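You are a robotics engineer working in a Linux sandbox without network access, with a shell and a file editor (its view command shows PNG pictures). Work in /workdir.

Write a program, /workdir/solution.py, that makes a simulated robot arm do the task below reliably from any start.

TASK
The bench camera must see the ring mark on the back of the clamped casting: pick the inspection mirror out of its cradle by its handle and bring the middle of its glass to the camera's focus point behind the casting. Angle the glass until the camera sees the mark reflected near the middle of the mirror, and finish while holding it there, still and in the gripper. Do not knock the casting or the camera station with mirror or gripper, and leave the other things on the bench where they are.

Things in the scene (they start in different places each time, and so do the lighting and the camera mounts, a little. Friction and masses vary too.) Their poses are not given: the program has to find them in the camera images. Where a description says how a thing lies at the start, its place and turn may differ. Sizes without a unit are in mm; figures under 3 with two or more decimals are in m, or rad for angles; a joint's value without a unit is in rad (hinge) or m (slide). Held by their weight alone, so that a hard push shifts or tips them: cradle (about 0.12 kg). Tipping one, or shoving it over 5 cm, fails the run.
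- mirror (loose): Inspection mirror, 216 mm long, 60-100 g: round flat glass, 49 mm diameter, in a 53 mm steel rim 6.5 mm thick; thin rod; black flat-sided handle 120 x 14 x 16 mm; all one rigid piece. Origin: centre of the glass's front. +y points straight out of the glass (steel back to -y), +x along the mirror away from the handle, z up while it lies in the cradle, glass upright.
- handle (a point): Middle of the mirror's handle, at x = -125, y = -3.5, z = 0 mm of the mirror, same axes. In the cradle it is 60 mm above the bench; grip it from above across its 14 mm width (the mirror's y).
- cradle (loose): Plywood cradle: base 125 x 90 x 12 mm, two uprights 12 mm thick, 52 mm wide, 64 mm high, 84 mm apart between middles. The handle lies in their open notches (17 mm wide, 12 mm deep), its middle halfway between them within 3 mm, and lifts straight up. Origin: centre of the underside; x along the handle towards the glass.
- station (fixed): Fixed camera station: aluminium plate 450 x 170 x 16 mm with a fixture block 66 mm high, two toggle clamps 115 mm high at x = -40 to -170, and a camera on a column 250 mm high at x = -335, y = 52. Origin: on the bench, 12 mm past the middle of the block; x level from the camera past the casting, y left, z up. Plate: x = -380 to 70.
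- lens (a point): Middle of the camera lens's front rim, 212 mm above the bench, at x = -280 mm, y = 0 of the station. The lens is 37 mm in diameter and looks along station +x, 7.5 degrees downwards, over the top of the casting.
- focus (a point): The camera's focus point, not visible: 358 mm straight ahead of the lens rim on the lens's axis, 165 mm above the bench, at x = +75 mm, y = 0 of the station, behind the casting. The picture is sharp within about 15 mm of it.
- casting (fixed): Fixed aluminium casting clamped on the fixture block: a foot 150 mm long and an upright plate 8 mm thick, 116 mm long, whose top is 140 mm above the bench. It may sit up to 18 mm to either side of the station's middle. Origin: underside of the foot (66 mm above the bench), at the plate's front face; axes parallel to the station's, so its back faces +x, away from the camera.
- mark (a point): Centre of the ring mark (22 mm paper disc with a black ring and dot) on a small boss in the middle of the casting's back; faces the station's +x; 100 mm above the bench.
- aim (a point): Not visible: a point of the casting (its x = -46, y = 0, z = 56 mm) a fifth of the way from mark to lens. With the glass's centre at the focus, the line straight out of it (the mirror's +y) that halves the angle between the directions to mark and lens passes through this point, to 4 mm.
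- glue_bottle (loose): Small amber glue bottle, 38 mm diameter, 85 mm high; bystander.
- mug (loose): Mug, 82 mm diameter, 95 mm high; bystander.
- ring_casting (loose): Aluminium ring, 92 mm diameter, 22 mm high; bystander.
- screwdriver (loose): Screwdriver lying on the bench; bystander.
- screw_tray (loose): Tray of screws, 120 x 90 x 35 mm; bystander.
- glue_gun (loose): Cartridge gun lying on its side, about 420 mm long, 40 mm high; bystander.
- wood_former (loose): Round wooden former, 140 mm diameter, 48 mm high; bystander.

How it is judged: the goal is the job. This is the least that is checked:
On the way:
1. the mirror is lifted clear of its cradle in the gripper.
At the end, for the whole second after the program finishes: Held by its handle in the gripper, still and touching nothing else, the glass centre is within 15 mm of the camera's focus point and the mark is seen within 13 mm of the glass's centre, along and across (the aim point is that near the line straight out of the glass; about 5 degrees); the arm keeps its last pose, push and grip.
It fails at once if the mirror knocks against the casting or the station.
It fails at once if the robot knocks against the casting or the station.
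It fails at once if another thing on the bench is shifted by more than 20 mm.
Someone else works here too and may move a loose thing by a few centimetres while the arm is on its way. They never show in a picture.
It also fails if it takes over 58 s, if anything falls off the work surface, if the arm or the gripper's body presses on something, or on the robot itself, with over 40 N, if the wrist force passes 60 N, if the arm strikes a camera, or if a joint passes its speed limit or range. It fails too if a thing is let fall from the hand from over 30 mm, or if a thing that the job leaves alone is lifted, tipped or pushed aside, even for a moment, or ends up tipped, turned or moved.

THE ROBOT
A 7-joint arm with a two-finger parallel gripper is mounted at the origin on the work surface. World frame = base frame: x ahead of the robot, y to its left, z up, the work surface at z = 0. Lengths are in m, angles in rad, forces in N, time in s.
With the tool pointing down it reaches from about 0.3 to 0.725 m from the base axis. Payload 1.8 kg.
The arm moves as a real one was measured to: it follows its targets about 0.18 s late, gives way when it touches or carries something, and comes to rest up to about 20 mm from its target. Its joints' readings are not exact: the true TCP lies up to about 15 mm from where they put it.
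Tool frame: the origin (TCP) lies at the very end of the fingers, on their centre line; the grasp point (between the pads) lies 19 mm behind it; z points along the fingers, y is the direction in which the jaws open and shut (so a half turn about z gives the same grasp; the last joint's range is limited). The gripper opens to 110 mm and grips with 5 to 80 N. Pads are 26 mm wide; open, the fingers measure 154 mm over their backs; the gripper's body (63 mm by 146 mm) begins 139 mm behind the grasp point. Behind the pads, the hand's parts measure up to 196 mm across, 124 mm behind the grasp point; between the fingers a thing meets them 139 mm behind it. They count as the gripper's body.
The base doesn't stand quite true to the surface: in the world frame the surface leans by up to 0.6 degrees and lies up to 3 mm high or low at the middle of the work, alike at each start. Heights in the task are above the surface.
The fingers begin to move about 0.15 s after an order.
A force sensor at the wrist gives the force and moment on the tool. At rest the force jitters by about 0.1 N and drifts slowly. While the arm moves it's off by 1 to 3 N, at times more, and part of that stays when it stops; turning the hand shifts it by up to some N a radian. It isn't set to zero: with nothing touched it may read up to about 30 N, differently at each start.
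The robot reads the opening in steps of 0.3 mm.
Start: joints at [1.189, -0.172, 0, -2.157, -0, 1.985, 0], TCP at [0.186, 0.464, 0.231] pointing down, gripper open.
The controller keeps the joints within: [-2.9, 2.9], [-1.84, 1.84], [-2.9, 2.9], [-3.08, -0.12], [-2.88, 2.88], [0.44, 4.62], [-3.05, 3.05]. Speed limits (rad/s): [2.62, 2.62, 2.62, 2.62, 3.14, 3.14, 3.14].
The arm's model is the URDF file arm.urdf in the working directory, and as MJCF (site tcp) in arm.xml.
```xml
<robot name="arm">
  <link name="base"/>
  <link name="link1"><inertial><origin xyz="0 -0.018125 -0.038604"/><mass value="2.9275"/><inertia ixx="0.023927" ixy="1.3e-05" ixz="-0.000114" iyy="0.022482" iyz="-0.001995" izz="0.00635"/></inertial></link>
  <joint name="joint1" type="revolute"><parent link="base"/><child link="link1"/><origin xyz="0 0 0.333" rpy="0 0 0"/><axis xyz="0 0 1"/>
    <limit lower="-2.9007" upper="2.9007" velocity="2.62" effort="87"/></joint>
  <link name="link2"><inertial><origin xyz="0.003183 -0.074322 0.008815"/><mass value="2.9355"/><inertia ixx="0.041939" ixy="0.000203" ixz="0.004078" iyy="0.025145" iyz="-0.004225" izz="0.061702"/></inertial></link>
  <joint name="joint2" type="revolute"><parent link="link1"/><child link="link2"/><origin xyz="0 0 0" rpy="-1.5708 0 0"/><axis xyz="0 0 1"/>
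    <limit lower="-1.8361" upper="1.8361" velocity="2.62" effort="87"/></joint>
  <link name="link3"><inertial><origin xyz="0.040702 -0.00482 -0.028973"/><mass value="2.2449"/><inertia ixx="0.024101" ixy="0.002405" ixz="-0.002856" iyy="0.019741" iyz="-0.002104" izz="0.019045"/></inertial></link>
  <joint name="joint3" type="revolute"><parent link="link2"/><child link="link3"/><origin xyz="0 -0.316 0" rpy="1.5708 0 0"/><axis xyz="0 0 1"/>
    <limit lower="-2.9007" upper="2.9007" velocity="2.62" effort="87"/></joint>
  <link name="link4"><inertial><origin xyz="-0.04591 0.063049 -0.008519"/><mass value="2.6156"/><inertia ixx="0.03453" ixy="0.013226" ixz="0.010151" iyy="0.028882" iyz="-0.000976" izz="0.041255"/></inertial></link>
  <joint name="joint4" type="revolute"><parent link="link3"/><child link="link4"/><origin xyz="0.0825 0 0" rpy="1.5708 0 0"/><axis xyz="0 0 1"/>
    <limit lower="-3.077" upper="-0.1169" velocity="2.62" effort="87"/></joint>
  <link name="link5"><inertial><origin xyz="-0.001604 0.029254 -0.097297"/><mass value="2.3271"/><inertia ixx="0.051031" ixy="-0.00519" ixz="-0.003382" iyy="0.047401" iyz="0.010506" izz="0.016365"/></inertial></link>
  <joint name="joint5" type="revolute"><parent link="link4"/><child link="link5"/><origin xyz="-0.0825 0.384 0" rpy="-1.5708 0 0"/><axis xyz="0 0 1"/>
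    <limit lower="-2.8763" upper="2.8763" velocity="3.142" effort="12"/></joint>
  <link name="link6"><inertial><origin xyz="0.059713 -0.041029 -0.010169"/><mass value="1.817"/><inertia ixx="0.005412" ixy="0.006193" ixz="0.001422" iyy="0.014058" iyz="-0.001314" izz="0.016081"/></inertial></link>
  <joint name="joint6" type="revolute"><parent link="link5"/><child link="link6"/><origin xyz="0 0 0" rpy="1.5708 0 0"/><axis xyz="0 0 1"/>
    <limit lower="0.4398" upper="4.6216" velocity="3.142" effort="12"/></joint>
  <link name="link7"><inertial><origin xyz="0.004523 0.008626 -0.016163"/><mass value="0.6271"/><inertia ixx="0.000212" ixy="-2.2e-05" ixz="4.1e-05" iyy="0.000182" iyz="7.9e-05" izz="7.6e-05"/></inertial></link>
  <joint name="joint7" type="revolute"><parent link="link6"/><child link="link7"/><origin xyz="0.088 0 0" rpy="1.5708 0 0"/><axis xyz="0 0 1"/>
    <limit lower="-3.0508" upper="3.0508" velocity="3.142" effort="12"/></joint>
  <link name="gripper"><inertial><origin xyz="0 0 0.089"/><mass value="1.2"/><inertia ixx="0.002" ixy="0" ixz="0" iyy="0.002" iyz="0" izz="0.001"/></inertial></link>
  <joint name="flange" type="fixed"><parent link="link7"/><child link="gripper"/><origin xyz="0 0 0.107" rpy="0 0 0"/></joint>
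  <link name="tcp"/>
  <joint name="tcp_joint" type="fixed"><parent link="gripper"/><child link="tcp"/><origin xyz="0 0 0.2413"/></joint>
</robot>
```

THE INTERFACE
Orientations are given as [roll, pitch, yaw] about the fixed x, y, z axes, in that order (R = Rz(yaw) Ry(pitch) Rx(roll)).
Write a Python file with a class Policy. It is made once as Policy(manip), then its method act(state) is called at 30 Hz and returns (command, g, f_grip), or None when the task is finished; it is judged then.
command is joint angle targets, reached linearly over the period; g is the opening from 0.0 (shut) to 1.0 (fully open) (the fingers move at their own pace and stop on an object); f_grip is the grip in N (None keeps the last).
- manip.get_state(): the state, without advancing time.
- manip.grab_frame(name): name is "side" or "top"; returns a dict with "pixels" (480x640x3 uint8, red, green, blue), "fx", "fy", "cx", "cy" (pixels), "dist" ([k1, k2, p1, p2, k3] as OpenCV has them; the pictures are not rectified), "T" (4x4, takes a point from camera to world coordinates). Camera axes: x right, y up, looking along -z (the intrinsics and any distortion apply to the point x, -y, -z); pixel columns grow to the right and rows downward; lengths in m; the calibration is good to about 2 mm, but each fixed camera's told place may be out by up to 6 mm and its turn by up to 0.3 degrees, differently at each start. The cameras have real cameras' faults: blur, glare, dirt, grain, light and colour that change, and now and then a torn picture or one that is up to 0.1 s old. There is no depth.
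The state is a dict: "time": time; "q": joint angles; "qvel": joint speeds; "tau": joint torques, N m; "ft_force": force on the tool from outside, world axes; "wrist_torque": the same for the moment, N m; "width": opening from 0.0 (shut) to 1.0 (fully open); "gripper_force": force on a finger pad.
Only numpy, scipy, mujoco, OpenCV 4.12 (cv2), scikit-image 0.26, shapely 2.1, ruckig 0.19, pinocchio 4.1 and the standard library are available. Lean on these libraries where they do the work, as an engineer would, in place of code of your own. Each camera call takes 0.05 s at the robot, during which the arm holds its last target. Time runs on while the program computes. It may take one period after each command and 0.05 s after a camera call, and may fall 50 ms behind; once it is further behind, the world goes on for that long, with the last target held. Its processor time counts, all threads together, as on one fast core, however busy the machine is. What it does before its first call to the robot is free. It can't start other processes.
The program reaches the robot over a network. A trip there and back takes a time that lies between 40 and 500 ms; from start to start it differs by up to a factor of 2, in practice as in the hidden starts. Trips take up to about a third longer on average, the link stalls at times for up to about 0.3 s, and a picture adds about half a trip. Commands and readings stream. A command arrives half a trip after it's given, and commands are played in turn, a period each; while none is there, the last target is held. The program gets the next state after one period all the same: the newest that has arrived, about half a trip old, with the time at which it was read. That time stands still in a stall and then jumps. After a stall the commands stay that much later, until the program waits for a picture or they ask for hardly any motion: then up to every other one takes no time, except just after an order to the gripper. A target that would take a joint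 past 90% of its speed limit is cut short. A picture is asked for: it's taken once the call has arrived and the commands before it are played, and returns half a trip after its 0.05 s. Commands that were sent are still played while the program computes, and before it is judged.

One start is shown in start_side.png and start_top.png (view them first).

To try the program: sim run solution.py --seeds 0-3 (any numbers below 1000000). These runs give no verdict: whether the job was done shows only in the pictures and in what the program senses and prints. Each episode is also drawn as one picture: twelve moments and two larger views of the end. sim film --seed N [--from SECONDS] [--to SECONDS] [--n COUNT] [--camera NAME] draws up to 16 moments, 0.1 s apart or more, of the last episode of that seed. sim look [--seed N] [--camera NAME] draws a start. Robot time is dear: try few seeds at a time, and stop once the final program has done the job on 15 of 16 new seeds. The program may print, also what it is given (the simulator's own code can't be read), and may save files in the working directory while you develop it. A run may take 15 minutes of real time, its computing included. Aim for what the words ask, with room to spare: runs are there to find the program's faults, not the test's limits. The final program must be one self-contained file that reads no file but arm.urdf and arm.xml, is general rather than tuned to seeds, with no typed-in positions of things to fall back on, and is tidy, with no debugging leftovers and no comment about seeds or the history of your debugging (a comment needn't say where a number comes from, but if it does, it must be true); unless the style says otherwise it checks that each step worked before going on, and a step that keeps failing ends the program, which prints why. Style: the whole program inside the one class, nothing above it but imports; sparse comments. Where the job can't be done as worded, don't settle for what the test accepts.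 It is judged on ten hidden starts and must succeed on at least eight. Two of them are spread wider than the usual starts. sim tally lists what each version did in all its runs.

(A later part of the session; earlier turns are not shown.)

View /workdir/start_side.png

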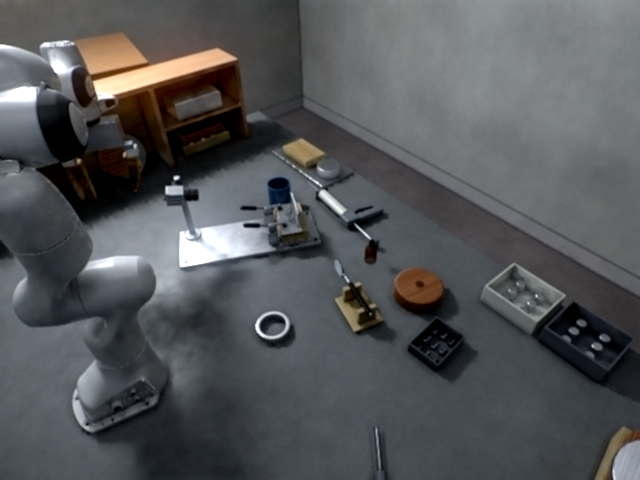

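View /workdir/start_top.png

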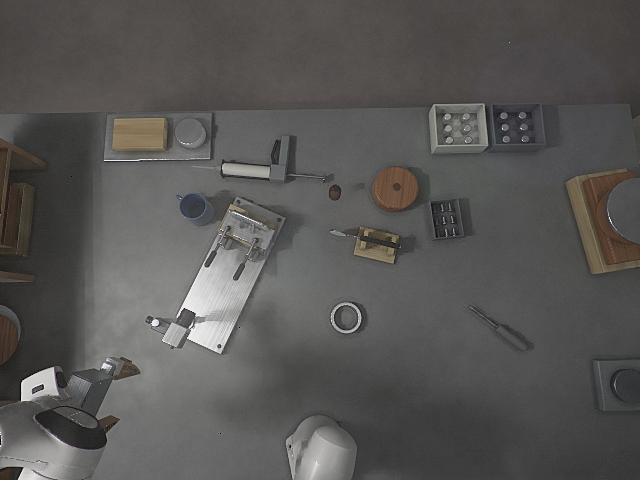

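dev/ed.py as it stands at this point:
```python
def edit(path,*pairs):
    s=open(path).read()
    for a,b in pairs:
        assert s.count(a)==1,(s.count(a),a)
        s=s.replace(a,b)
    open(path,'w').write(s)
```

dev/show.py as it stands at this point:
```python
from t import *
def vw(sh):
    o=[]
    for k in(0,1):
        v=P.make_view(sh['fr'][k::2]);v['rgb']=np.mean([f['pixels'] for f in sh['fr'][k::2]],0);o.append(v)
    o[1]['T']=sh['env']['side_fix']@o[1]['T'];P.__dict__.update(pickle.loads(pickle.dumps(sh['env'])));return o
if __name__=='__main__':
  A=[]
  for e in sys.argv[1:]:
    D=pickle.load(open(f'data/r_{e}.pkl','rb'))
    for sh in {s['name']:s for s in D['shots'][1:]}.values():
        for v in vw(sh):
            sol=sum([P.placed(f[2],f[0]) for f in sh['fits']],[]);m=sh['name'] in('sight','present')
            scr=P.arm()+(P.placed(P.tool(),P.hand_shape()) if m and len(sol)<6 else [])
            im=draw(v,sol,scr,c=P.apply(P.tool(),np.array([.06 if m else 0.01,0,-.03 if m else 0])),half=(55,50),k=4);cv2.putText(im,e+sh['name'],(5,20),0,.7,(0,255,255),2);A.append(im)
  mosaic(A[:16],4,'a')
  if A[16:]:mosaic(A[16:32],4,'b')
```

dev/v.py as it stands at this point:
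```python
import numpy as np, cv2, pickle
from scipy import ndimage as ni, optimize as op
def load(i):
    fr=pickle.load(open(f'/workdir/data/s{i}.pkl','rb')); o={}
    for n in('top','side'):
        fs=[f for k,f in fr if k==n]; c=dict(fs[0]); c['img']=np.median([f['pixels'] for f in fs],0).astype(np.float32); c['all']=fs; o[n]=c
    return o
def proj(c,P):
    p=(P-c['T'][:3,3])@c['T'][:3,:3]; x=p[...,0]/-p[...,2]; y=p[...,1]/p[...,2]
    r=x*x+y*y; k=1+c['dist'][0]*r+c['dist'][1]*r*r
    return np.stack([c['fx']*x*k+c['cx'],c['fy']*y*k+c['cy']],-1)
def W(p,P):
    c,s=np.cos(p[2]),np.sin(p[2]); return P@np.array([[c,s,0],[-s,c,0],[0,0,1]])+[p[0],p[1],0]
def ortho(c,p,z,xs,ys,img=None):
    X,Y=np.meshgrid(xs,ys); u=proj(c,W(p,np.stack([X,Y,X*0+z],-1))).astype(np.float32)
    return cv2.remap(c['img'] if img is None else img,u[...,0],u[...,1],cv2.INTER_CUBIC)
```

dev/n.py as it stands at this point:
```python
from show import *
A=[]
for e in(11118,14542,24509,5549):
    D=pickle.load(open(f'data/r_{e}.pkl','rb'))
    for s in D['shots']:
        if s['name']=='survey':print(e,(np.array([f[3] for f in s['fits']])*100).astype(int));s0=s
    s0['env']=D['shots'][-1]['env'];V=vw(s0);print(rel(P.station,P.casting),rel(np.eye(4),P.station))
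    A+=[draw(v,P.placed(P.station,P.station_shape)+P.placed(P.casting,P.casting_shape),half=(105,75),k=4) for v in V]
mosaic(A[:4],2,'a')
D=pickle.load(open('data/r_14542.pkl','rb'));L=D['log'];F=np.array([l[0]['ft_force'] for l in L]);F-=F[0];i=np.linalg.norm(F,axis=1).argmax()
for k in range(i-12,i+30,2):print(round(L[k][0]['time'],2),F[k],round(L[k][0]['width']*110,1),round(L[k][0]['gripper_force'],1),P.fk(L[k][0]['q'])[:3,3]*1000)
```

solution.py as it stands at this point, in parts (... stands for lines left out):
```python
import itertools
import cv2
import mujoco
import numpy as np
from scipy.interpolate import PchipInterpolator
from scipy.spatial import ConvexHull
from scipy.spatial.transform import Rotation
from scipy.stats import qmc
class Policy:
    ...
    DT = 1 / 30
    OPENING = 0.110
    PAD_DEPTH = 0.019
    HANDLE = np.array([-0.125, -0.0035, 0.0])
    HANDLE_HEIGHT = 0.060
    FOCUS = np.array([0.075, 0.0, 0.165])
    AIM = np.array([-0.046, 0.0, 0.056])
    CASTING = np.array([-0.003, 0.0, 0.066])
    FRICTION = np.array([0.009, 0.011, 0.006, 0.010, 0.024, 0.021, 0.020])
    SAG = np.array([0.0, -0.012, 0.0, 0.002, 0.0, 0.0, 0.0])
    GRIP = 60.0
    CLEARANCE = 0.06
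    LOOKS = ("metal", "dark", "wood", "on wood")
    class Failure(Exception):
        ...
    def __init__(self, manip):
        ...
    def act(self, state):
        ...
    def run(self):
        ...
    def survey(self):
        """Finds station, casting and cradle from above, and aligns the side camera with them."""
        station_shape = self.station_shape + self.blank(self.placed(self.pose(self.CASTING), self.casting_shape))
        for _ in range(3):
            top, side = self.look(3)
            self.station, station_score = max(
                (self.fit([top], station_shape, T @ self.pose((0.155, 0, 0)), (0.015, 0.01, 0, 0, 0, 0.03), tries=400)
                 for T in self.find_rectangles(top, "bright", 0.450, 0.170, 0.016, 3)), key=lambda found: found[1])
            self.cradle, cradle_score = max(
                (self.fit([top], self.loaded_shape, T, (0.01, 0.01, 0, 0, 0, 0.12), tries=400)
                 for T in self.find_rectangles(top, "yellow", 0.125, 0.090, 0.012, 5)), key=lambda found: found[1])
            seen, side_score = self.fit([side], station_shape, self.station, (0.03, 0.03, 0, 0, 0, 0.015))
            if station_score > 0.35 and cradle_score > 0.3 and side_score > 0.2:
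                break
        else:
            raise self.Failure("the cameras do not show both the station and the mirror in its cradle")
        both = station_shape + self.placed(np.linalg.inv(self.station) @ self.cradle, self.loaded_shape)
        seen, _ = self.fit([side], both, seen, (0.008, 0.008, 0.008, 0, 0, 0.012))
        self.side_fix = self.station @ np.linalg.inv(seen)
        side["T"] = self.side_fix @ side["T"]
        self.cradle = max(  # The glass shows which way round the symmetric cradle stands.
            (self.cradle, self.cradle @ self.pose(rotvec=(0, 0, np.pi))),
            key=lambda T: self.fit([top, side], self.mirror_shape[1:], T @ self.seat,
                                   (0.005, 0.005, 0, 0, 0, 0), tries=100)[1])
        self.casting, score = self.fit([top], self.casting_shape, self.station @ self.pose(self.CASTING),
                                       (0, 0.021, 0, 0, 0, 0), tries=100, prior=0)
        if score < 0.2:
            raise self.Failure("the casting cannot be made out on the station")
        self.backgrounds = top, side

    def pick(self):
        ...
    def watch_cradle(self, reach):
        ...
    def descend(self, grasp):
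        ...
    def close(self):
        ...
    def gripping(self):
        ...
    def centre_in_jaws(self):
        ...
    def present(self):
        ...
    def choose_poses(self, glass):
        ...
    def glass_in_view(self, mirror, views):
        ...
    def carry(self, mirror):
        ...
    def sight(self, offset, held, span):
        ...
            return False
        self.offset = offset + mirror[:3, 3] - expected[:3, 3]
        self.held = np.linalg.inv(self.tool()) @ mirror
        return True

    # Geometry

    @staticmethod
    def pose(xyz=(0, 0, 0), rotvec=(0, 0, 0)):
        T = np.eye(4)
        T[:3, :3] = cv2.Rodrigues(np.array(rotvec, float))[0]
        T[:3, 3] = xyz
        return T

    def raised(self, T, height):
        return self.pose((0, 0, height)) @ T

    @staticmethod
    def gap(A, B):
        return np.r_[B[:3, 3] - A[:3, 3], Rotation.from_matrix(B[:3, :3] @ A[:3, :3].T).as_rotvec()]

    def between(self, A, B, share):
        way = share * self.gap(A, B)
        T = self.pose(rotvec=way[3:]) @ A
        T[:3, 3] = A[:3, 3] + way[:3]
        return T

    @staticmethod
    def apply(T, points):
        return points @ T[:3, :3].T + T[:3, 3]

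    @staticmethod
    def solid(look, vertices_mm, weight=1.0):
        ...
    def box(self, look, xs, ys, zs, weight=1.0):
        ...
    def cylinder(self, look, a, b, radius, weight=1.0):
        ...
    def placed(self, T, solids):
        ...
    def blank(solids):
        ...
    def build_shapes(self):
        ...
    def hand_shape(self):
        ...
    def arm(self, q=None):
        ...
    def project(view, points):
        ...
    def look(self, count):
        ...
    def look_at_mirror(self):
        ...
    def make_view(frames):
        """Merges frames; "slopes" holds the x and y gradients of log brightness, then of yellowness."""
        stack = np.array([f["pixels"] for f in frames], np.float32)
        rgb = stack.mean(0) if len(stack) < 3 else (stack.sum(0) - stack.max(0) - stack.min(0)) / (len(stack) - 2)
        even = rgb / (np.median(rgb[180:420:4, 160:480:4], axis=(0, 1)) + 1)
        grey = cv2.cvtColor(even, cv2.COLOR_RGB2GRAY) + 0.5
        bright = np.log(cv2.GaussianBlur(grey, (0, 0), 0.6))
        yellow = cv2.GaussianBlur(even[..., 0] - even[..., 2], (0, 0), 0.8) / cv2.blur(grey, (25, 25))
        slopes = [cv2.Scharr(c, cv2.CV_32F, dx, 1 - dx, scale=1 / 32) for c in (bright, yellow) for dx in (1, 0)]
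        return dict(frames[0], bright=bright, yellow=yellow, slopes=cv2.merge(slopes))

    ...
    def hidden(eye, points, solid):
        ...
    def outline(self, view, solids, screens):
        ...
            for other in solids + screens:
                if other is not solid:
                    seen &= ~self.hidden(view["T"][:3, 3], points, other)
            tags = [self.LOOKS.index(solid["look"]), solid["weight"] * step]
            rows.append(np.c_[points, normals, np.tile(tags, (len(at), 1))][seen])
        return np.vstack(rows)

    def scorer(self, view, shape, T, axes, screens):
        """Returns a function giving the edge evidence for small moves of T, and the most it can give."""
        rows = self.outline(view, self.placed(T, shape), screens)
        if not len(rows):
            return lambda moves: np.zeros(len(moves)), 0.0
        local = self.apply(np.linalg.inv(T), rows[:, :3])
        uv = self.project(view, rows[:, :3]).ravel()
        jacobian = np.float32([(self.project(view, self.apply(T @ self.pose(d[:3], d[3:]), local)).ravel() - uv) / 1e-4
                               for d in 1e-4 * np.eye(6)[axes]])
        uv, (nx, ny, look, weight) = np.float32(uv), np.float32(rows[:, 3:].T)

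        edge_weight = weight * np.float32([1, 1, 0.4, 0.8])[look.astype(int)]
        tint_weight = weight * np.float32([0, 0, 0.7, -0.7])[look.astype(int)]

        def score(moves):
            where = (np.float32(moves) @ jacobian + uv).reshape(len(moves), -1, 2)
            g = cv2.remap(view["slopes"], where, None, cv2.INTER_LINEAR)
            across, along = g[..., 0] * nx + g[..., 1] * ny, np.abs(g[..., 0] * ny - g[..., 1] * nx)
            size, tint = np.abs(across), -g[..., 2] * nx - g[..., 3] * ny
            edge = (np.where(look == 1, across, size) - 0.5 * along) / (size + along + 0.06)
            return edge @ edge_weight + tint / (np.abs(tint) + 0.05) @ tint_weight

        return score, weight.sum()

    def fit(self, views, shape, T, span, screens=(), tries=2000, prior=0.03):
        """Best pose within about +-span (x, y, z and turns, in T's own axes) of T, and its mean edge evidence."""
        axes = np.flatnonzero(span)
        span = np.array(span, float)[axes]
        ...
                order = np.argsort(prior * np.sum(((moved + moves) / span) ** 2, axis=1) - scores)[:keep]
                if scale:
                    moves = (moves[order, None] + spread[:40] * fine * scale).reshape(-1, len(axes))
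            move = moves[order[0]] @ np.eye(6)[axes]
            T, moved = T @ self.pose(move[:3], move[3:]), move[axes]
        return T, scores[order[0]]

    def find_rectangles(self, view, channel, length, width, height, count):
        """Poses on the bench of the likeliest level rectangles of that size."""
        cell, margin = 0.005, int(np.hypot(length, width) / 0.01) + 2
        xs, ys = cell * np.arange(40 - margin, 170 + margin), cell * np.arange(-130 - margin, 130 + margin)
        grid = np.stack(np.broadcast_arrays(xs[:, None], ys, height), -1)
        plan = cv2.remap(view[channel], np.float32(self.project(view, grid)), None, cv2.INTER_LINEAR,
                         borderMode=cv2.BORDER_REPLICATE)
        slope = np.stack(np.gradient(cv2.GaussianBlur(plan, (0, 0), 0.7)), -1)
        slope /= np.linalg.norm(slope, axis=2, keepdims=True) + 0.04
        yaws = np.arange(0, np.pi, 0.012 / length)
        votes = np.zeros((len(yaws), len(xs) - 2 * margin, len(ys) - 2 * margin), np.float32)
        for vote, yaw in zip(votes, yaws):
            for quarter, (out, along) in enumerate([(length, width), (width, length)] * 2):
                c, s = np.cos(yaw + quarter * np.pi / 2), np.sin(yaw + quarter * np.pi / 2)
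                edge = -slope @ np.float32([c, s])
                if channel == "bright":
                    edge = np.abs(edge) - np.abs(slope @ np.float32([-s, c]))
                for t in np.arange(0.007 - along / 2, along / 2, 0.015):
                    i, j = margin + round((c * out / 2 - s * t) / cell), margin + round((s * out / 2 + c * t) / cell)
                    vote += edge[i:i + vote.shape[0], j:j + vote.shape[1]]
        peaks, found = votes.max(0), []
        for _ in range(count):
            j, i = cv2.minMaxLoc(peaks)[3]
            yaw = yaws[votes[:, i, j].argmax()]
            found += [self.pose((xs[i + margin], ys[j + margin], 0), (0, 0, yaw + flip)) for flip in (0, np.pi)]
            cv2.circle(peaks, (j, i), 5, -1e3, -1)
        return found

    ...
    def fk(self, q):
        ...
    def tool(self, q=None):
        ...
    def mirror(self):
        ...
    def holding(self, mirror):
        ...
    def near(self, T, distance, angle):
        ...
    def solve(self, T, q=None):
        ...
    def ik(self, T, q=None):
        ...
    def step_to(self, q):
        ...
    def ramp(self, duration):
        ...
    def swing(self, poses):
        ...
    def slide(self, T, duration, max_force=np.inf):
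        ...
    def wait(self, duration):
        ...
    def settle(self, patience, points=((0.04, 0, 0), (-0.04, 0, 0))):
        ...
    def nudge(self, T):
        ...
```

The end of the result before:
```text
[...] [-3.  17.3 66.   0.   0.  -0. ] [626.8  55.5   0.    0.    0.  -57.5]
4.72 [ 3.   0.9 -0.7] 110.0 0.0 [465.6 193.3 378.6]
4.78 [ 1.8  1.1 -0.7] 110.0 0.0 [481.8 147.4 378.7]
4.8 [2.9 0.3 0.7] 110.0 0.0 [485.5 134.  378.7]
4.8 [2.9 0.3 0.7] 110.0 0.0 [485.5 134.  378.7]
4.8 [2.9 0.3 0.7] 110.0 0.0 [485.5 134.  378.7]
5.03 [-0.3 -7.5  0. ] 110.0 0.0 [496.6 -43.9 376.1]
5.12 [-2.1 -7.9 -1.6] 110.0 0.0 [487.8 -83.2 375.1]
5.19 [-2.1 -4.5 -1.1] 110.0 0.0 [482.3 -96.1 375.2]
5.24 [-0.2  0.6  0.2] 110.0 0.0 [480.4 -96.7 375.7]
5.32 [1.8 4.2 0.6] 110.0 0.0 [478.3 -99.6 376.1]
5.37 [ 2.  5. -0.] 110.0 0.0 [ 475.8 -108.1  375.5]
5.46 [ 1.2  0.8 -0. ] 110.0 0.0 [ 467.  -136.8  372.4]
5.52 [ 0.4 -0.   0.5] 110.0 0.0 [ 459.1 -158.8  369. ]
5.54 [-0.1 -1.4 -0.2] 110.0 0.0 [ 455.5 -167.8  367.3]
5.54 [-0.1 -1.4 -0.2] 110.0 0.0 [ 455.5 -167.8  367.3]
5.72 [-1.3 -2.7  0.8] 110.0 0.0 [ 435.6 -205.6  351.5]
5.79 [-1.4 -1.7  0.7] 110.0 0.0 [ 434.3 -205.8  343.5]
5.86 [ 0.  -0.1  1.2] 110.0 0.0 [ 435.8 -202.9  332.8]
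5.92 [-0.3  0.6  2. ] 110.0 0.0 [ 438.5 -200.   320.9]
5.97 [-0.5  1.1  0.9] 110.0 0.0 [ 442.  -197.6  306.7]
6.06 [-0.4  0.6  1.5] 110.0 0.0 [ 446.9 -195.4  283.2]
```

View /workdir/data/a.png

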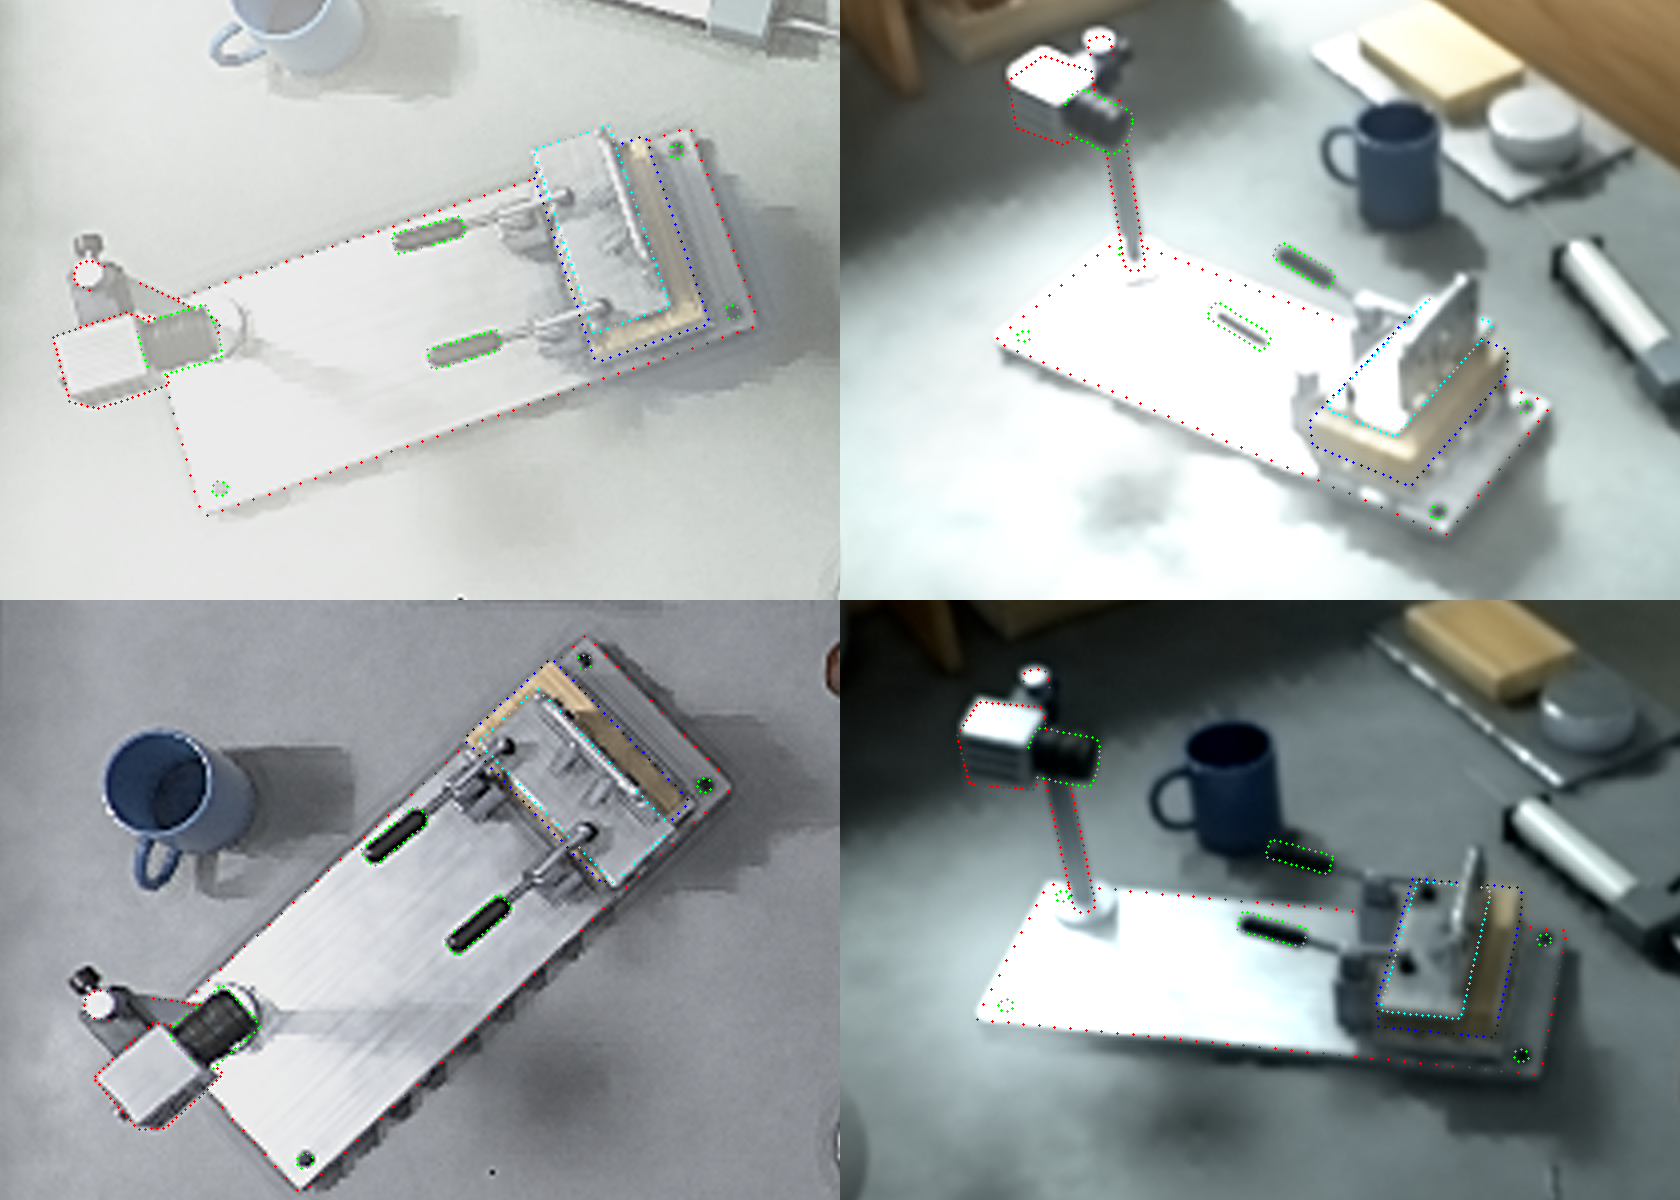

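```bash
cd /workdir; cp solution.py dev/v3.py; python - <<'E'
import sys;sys.path.insert(0,'dev')
from ed import edit
s=open('solution.py').read()
a=s.index("    def find_rectangles");b=s.index("    # Motion")
s=s[:a]+'''    def find(self, view, shape, turns):
        """Searches the whole bench for a thing by sliding its plan outline over the rectified picture."""
        overhead = dict(view, T=self.pose((0, 0, 10)), fx=2000, fy=2000)
        rows = self.outline(overhead, shape, [])[::2]
        middle = (rows[:, :2].min(0) + rows[:, :2].max(0)) / 2
        cell, places, levels = 0.006, rows[:, :2] - middle, np.round(rows[:, 2] / 0.008) * 0.008
        margin = int(np.linalg.norm(places, axis=1).max() / cell) + 2
        xs, ys = cell * np.arange(30 - margin, 135 + margin), cell * np.arange(-105 - margin, 105 + margin)
        plans, edges = {}, {}
        for level in set(levels):
            where = np.float32(self.project(view, np.stack(np.broadcast_arrays(xs[:, None], ys, level), -1)))
            plan = cv2.remap(view["tones"], where, None, cv2.INTER_LINEAR, borderMode=cv2.BORDER_REPLICATE)
            plans[level] = np.stack(np.gradient(plan[..., 0]) + np.gradient(plan[..., 1]), -1)
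        yaws = np.arange(turns) * 2 * np.pi / turns
        votes = np.zeros((turns, len(xs) - 2 * margin, len(ys) - 2 * margin), np.float32)
        for vote, yaw in zip(votes, yaws):
            cells = np.round(places @ self.pose(rotvec=(0, 0, yaw))[:2, :2].T / cell).astype(int) + margin
            facings = np.round((yaw - np.arctan2(rows[:, 4], rows[:, 3])) * 6 / np.pi) % 12 * np.pi / 6
            for (i, j), key in zip(cells, zip(levels, facings, rows[:, 5].astype(int))):
                if key not in edges:
                    level, facing, look = key
                    edges[key] = self.evidence(plans[level], *np.float32([np.cos(facing), np.sin(facing)]), look)
                vote += edges[key][i:i + vote.shape[0], j:j + vote.shape[1]]
        peaks, found = votes.max(0), []
        for _ in range(6):
            j, i = cv2.minMaxLoc(peaks)[3]
            T = self.pose((xs[i + margin], ys[j + margin], 0), (0, 0, yaws[votes[:, i, j].argmax()]))
            found.append(self.fit([view], shape, T @ self.pose((*-middle, 0)), (0.015, 0.015, 0, 0, 0, 2 * yaws[1]),
                                  tries=600, prior=0))
            cv2.circle(peaks, (j, i), 4, -1e3, -1)
        return max(found, key=lambda candidate: candidate[1])

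'''+s[b:]
a=s.index("            self.station, station_score = max(");b=s.index("            seen, side_score")
s=s[:a]+'''            self.station, station_score = self.find(top, station_shape, 180)
            self.cradle, cradle_score = self.find(top, self.loaded_shape, 90)
'''+s[b:]
a=s.index("        edge_weight =");b=s.index("        return score, weight.sum()")
s=s[:a]+'''        def score(moves):
            where = (np.float32(moves) @ jacobian + uv).reshape(len(moves), -1, 2)
            slopes = cv2.remap(view["slopes"], where, None, cv2.INTER_LINEAR)
            return self.evidence(slopes, nx, ny, look.astype(int)) @ weight

'''+s[b:]
open('solution.py','w').write(s)
edit('solution.py',
("    def scorer(",'''    @staticmethod
    def evidence(slopes, nx, ny, look):
        """How well the gradients agree with an edge of that look and outward normal."""
        gx, gy, yx, yy = np.moveaxis(slopes, -1, 0)
        across, along, tint = gx * nx + gy * ny, np.abs(gx * ny - gy * nx), -yx * nx - yy * ny
        size = np.abs(across)
        edge = (np.where(look == 1, across, size) - 0.5 * along) / (size + along + 0.06)
        edge_share, tint_share = np.float32([[1, 1, 0.4, 0.8], [0, 0, 0.7, -0.7]])[:, look]
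        return edge_share * edge + tint_share * tint / (np.abs(tint) + 0.05)

    def scorer('''),
('''        grey = cv2.cvtColor(even, cv2.COLOR_RGB2GRAY) + 0.5
''','''        grey = cv2.GaussianBlur(cv2.cvtColor(even, cv2.COLOR_RGB2GRAY), (0, 0), 0.6)
        glare = cv2.blur(cv2.erode(grey, np.ones((61, 61), np.uint8)), (61, 61))
        grey += 0.6 - glare
'''),
("np.log(cv2.GaussianBlur(grey, (0, 0), 0.6))","np.log(grey)"),
("bright=bright, yellow=yellow,","tones=cv2.merge([bright, yellow]),"),
("station_score > 0.35 and cradle_score > 0.3 and side_score > 0.2","station_score > 0.28 and cradle_score > 0.28 and side_score > 0.18"))
E
cat > dev/sv.py <<'E'
from show import *
import glob
rng=np.random.default_rng(0)
sets=[(i,[f for k,f in pickle.load(open(f'data/s{i}.pkl','rb'))]) for i in range(10)]
sets+=[(e,pickle.load(open(f'data/r_{e}.pkl','rb'))['shots'][0]['fr']) for e in(11118,14542,24509,5549)]
fit=P.fit;sc=[]
def f2(*a,**k):r=fit(*a,**k);sc.append(int(r[1]*100));return r
P.fit=f2
def go(fr):
    class M:
        it=iter(fr*3)
        def grab_frame(s,n):return next(s.it)
        def get_state(s):return {}
    P.manip=M();P.side_fix=np.eye(4);sc.clear();t=time.process_time()
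    try:P.survey()
    except P.Failure as e:print('FAIL',e)
    return P.station,P.cradle,P.casting,P.side_fix,time.process_time()-t
for n,fr in sets:
    S,C,K,F,t=go(fr);print(n,sc,rel(np.eye(4),S)[[0,1,5]],rel(np.eye(4),C)[[0,1,5]],rel(S,K)[1].round(1),round(t,2))
    for tgt in(P.apply(S,np.array([-.12,0,0])),C[:3,3]):
        g=[]
        for f in fr:
            u=P.project(f,tgt);Y,X=np.mgrid[:480,:640];a=.62*np.exp(-((X-u[0])**2+(Y-u[1])**2)/2/110**2)[...,None]
            g.append(dict(f,pixels=np.clip(f['pixels']*(1-a)+255*a+rng.normal(0,2,(480,640,3)),0,255).astype(np.uint8)))
        S2,C2,K2,F2,t=go(g);print('     ',sc[:17],rel(S,S2)[[0,1,5]],rel(C,C2)[[0,1,5]],rel(K,K2)[1].round(1),rel(F@S,F2@S)[:3])
E
OMP_NUM_THREADS=1 python dev/sv.py
```

```text
0 [61, 61, 9, 61, 19, 12, 57, 52, 52, 56, 57, 29, 47, 45, 29, 3, 60] [577.   38.3 -65.2] [ 543.8 -248.7   58.5] -2.4 0.83
      [48, 48, 7, 48, 9, 8, 48, 44, 46, 44, 48, 45, 35, 34, 23, 3, 44] [-0.   0.2 -0. ] [-0.1  0.1 -0. ] 0.4 [0.  0.2 0.1]
      [53, 54, 8, 53, 14, 17, 41, 38, 37, 38, 42, 25, 40, 36, 20, 2, 48] [0.1 0.4 0.1] [-0.1 -0.1  0.1] 0.4 [-0.2  0.4 -0.1]
1 [57, 8, 31, 57, 13, 16, 64, 51, 64, 64, 22, 30, 54, 51, 44, 0, 54] [486.9 -43.1 -71. ] [ 423.7 -274.3   35. ] 16.0 0.83
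      [46, 8, 25, 45, 5, 10, 54, 43, 54, 54, 43, 17, 43, 41, 37, 0, 38] [0.1 0.2 0.1] [0.1 0.1 0. ] -0.3 [-0.1  0.3  0.1]
      [50, 8, 28, 50, 13, 25, 47, 37, 47, 20, 27, 47, 47, 41, 34, 0, 42] [0.1 0.2 0.1] [-0.  -0.1  0.1] -0.1 [-0.1  0.2 -0.1]
2 [59, 59, 9, 31, 12, 27, 60, 50, 42, 60, 50, 25, 44, 47, 43, 5, 46] [625.5 144.5 -34.1] [ 581.  -400.    56.9] -3.7 0.73
      [47, 47, 7, 9, 6, 6, 53, 45, 44, 53, 44, 20, 33, 36, 37, 5, 32] [ 0.  -0.1 -0. ] [ 0.   0.1 -0.1] 1.8 [ 0.  -0.2  0.4]
      [56, 56, 8, 51, 55, 6, 42, 35, 23, 27, 26, 36, 40, 36, 30, 3, 42] [ 0. -0.  0.] [-0.1 -0.   0. ] 0.0 [ 0.1  0.3 -0.2]
3 [62, 12, 36, 36, 10, 24, 63, 57, 62, 57, 62, 26, 45, 47, 38, 14, 57] [568.1 -14.5 -74.2] [ 479.4 -336.2   42. ] 8.2 0.73
      [48, 8, 48, 10, 26, 8, 53, 48, 53, 48, 53, 48, 36, 38, 32, 14, 36] [ 0.  -0.2  0. ] [-0.2 -0.   0. ] 0.1 [-0.4  0.4 -0.7]
      [55, 9, 55, 44, 11, 21, 45, 40, 24, 45, 23, 45, 40, 38, 28, 10, 44] [0.1 0.1 0.1] [-0.4 -0.  -0.1] 0.1 [-1.2  1.5 -1. ]
4 [58, 8, 32, 16, 8, 7, 56, 49, 56, 31, 54, 29, 53, 49, 35, 6, 43] [614.2   6.5 -50.1] [ 435.9 -277.2   57.5] -3.6 0.81
      [47, 8, 25, 7, 7, 7, 46, 41, 46, 46, 41, 23, 41, 37, 25, 5, 31] [ 0.1 -0.1 -0. ] [-1.4  0.1 -0. ] 1.9 [ 0.2 -0.7 -0.1]
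      [51, 8, 28, 8, 51, 14, 39, 34, 25, 25, 24, 26, 46, 38, 23, 3, 35] [-0.2 -0.4 -0.1] [-1.  -0.2  0.2] 1.8 [ 0.3 -0.9  0.2]
5 [59, 33, 16, 13, 15, 16, 61, 53, 43, 53, 30, 60, 37, 31, 29, 4, 58] [574.5 182.3 -63.4] [ 368.1 -214.1   44.2] -5.7 0.78
      [47, 26, 7, 8, 11, 8, 54, 48, 54, 48, 52, 22, 29, 26, 26, 4, 44] [0.2 0.  0. ] [-0.1  0.   0. ] 0.4 [ 0.2 -0.5 -0.3]
      [53, 30, 12, 14, 12, 14, 42, 37, 27, 27, 27, 27, 34, 27, 22, 2, 53] [ 0.  0. -0.] [-0.   0.2  0.1] 0.1 [ 0.3 -0.4  0.2]
6 [61, 9, 31, 9, 8, 6, 62, 51, 44, 62, 62, 26, 38, 41, 42, 1, 62] [622.3 196.7 -42.2] [ 547.3 -404.4   48.2] 14.2 0.77
      [50, 7, 25, 7, 9, 6, 58, 48, 58, 46, 58, 24, 30, 35, 38, 1, 45] [0.1 0.  0. ] [ 0.  -0.2  0.1] 0.1 [-0.1  0.5 -0.5]
      [58, 9, 29, 9, 58, 9, 46, 37, 24, 28, 37, 28, 35, 35, 32, 1, 58] [-0.  0.  0.] [ 0.   0.1 -0. ] 0.0 [-0.1  0.1 -0. ]
7 [59, 59, 8, 11, 8, 16, 56, 45, 56, 45, 56, 45, 52, 48, 37, 4, 53] [614.7 134.3 -41.9] [ 559.8 -252.1   74.2] 6.7 0.76
      [46, 24, 10, 7, 6, 9, 47, 37, 47, 37, 46, 37, 34, 30, 26, 2, 34] [ 0.  -0.1 -0. ] [-0.4 -0.  -0. ] -0.5 [ 0.   1.1 -0.7]
      [52, 28, 7, 7, 12, 20, 37, 29, 37, 21, 23, 22, 41, 33, 22, 1, 41] [ 0.  0. -0.] [-0.2 -0.1  0.1] -0.2 [-0.  -0.1  0.1]
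8 [58, 32, 58, 59, 9, 9, 53, 47, 47, 53, 53, 29, 42, 44, 34, 6, 59] [618.1 103.8 -45.3] [ 388.6 -232.6   37.7] 16.6 0.76
      [49, 26, 49, 49, 8, 12, 48, 43, 43, 48, 48, 43, 34, 35, 29, 6, 44] [-0.1  0.4  0.1] [ 0.  -0.1  0. ] 0.4 [-0.1 -0.2 -0. ]
      [54, 29, 55, 54, 10, 11, 40, 36, 21, 36, 23, 40, 38, 36, 26, 5, 51] [-0.   0.3  0.1] [ 0.  -0.1  0. ] 0.0 [-0.3  0.  -0.1]
9 [64, 64, 11, 18, 64, 11, 63, 51, 63, 27, 63, 27, 48, 45, 36, 3, 59] [601.7  87.8 -41.9] [ 456.5 -296.5   46.8] -5.8 0.74
      [51, 51, 8, 51, 13, 8, 52, 43, 52, 52, 43, 19, 38, 36, 29, 3, 38] [-0.2 -0.  -0. ] [ 0.  0. -0.] -0.2 [-0.2  0.3  0.7]
      [57, 31, 9, 15, 57, 9, 42, 34, 21, 27, 23, 26, 43, 37, 26, 1, 47] [-0.2 -0.  -0. ] [ 0.4 -0.  -0.1] -0.0 [0.  0.4 0.2]
11118 [45, 45, 10, 9, 7, 10, 50, 41, 41, 50, 50, 41, 31, 35, 33, 2, 42] [590.3 111.2 -67.1] [ 576.  -394.2   57.8] 16.3 0.75
      [32, 9, 32, 6, 7, 9, 46, 38, 33, 45, 38, 25, 22, 28, 30, 2, 25] [ 0.1 -0.3 -0.1] [1.4 0.1 0. ] 0.0 [-0.3  0.3 -0.4]
      [42, 42, 8, 7, 6, 42, 34, 28, 19, 17, 21, 34, 28, 28, 24, 3, 36] [-0.1 -0.2 -0. ] [ 0.4  0.2 -0.1] 0.0 [-0.4  0.2 -0.4]
14542 [59, 59, 8, 20, 10, 8, 59, 52, 60, 59, 52, 25, 44, 43, 29, 4, 61] [615.6 145.1 -44.6] [ 430.4 -197.4   49.4] -10.3 0.7
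      [49, 7, 49, 8, 8, 16, 52, 46, 52, 46, 52, 46, 34, 33, 23, 5, 46] [-0.1 -0.2 -0. ] [0.5 0.4 1.2] -0.3 [-0.4 -0.   0.1]
      [54, 8, 54, 8, 18, 8, 43, 38, 43, 23, 23, 43, 37, 33, 21, 3, 52] [-0.2 -0.2 -0. ] [ 0.2 -0.   0. ] -0.3 [-0.4  0.6 -0.2]
24509 [57, 32, 10, 32, 57, 9, 55, 59, 35, 55, 59, 29, 43, 45, 29, 11, 55] [576.8 245.1 -67. ] [ 479.7 -331.8   58.5] -6.7 0.71
      [48, 26, 8, 5, 8, 26, 52, 55, 33, 52, 53, 22, 33, 36, 26, 10, 41] [0.1 0.2 0. ] [-0.  0. -0.] -1.7 [-0.7 -0.3 -0.3]
      [54, 30, 9, 30, 54, 54, 40, 43, 27, 27, 25, 24, 41, 37, 21, 7, 51] [-0.   0.2  0. ] [ 0.   0.1 -0. ] -0.8 [-0.3  0.2 -0.2]
5549 [64, 64, 11, 10, 8, 64, 51, 57, 57, 51, 51, 30, 55, 52, 31, 9, 63] [626.8  55.4 -57.5] [ 507.  -314.4   71.3] 17.5 0.69
      [51, 9, 51, 9, 51, 7, 43, 47, 47, 43, 43, 23, 44, 40, 23, 8, 44] [-0.1 -0.1 -0. ] [-0.2 -0.2  0. ] -0.9 [-0.3  0.2 -0. ]
      [57, 57, 10, 9, 57, 29, 33, 37, 27, 25, 27, 23, 50, 41, 20, 5, 53] [-0. -0. -0.] [ 0.1 -0.1 -0.1] -0.1 [-0.1  0.   0.3]
```

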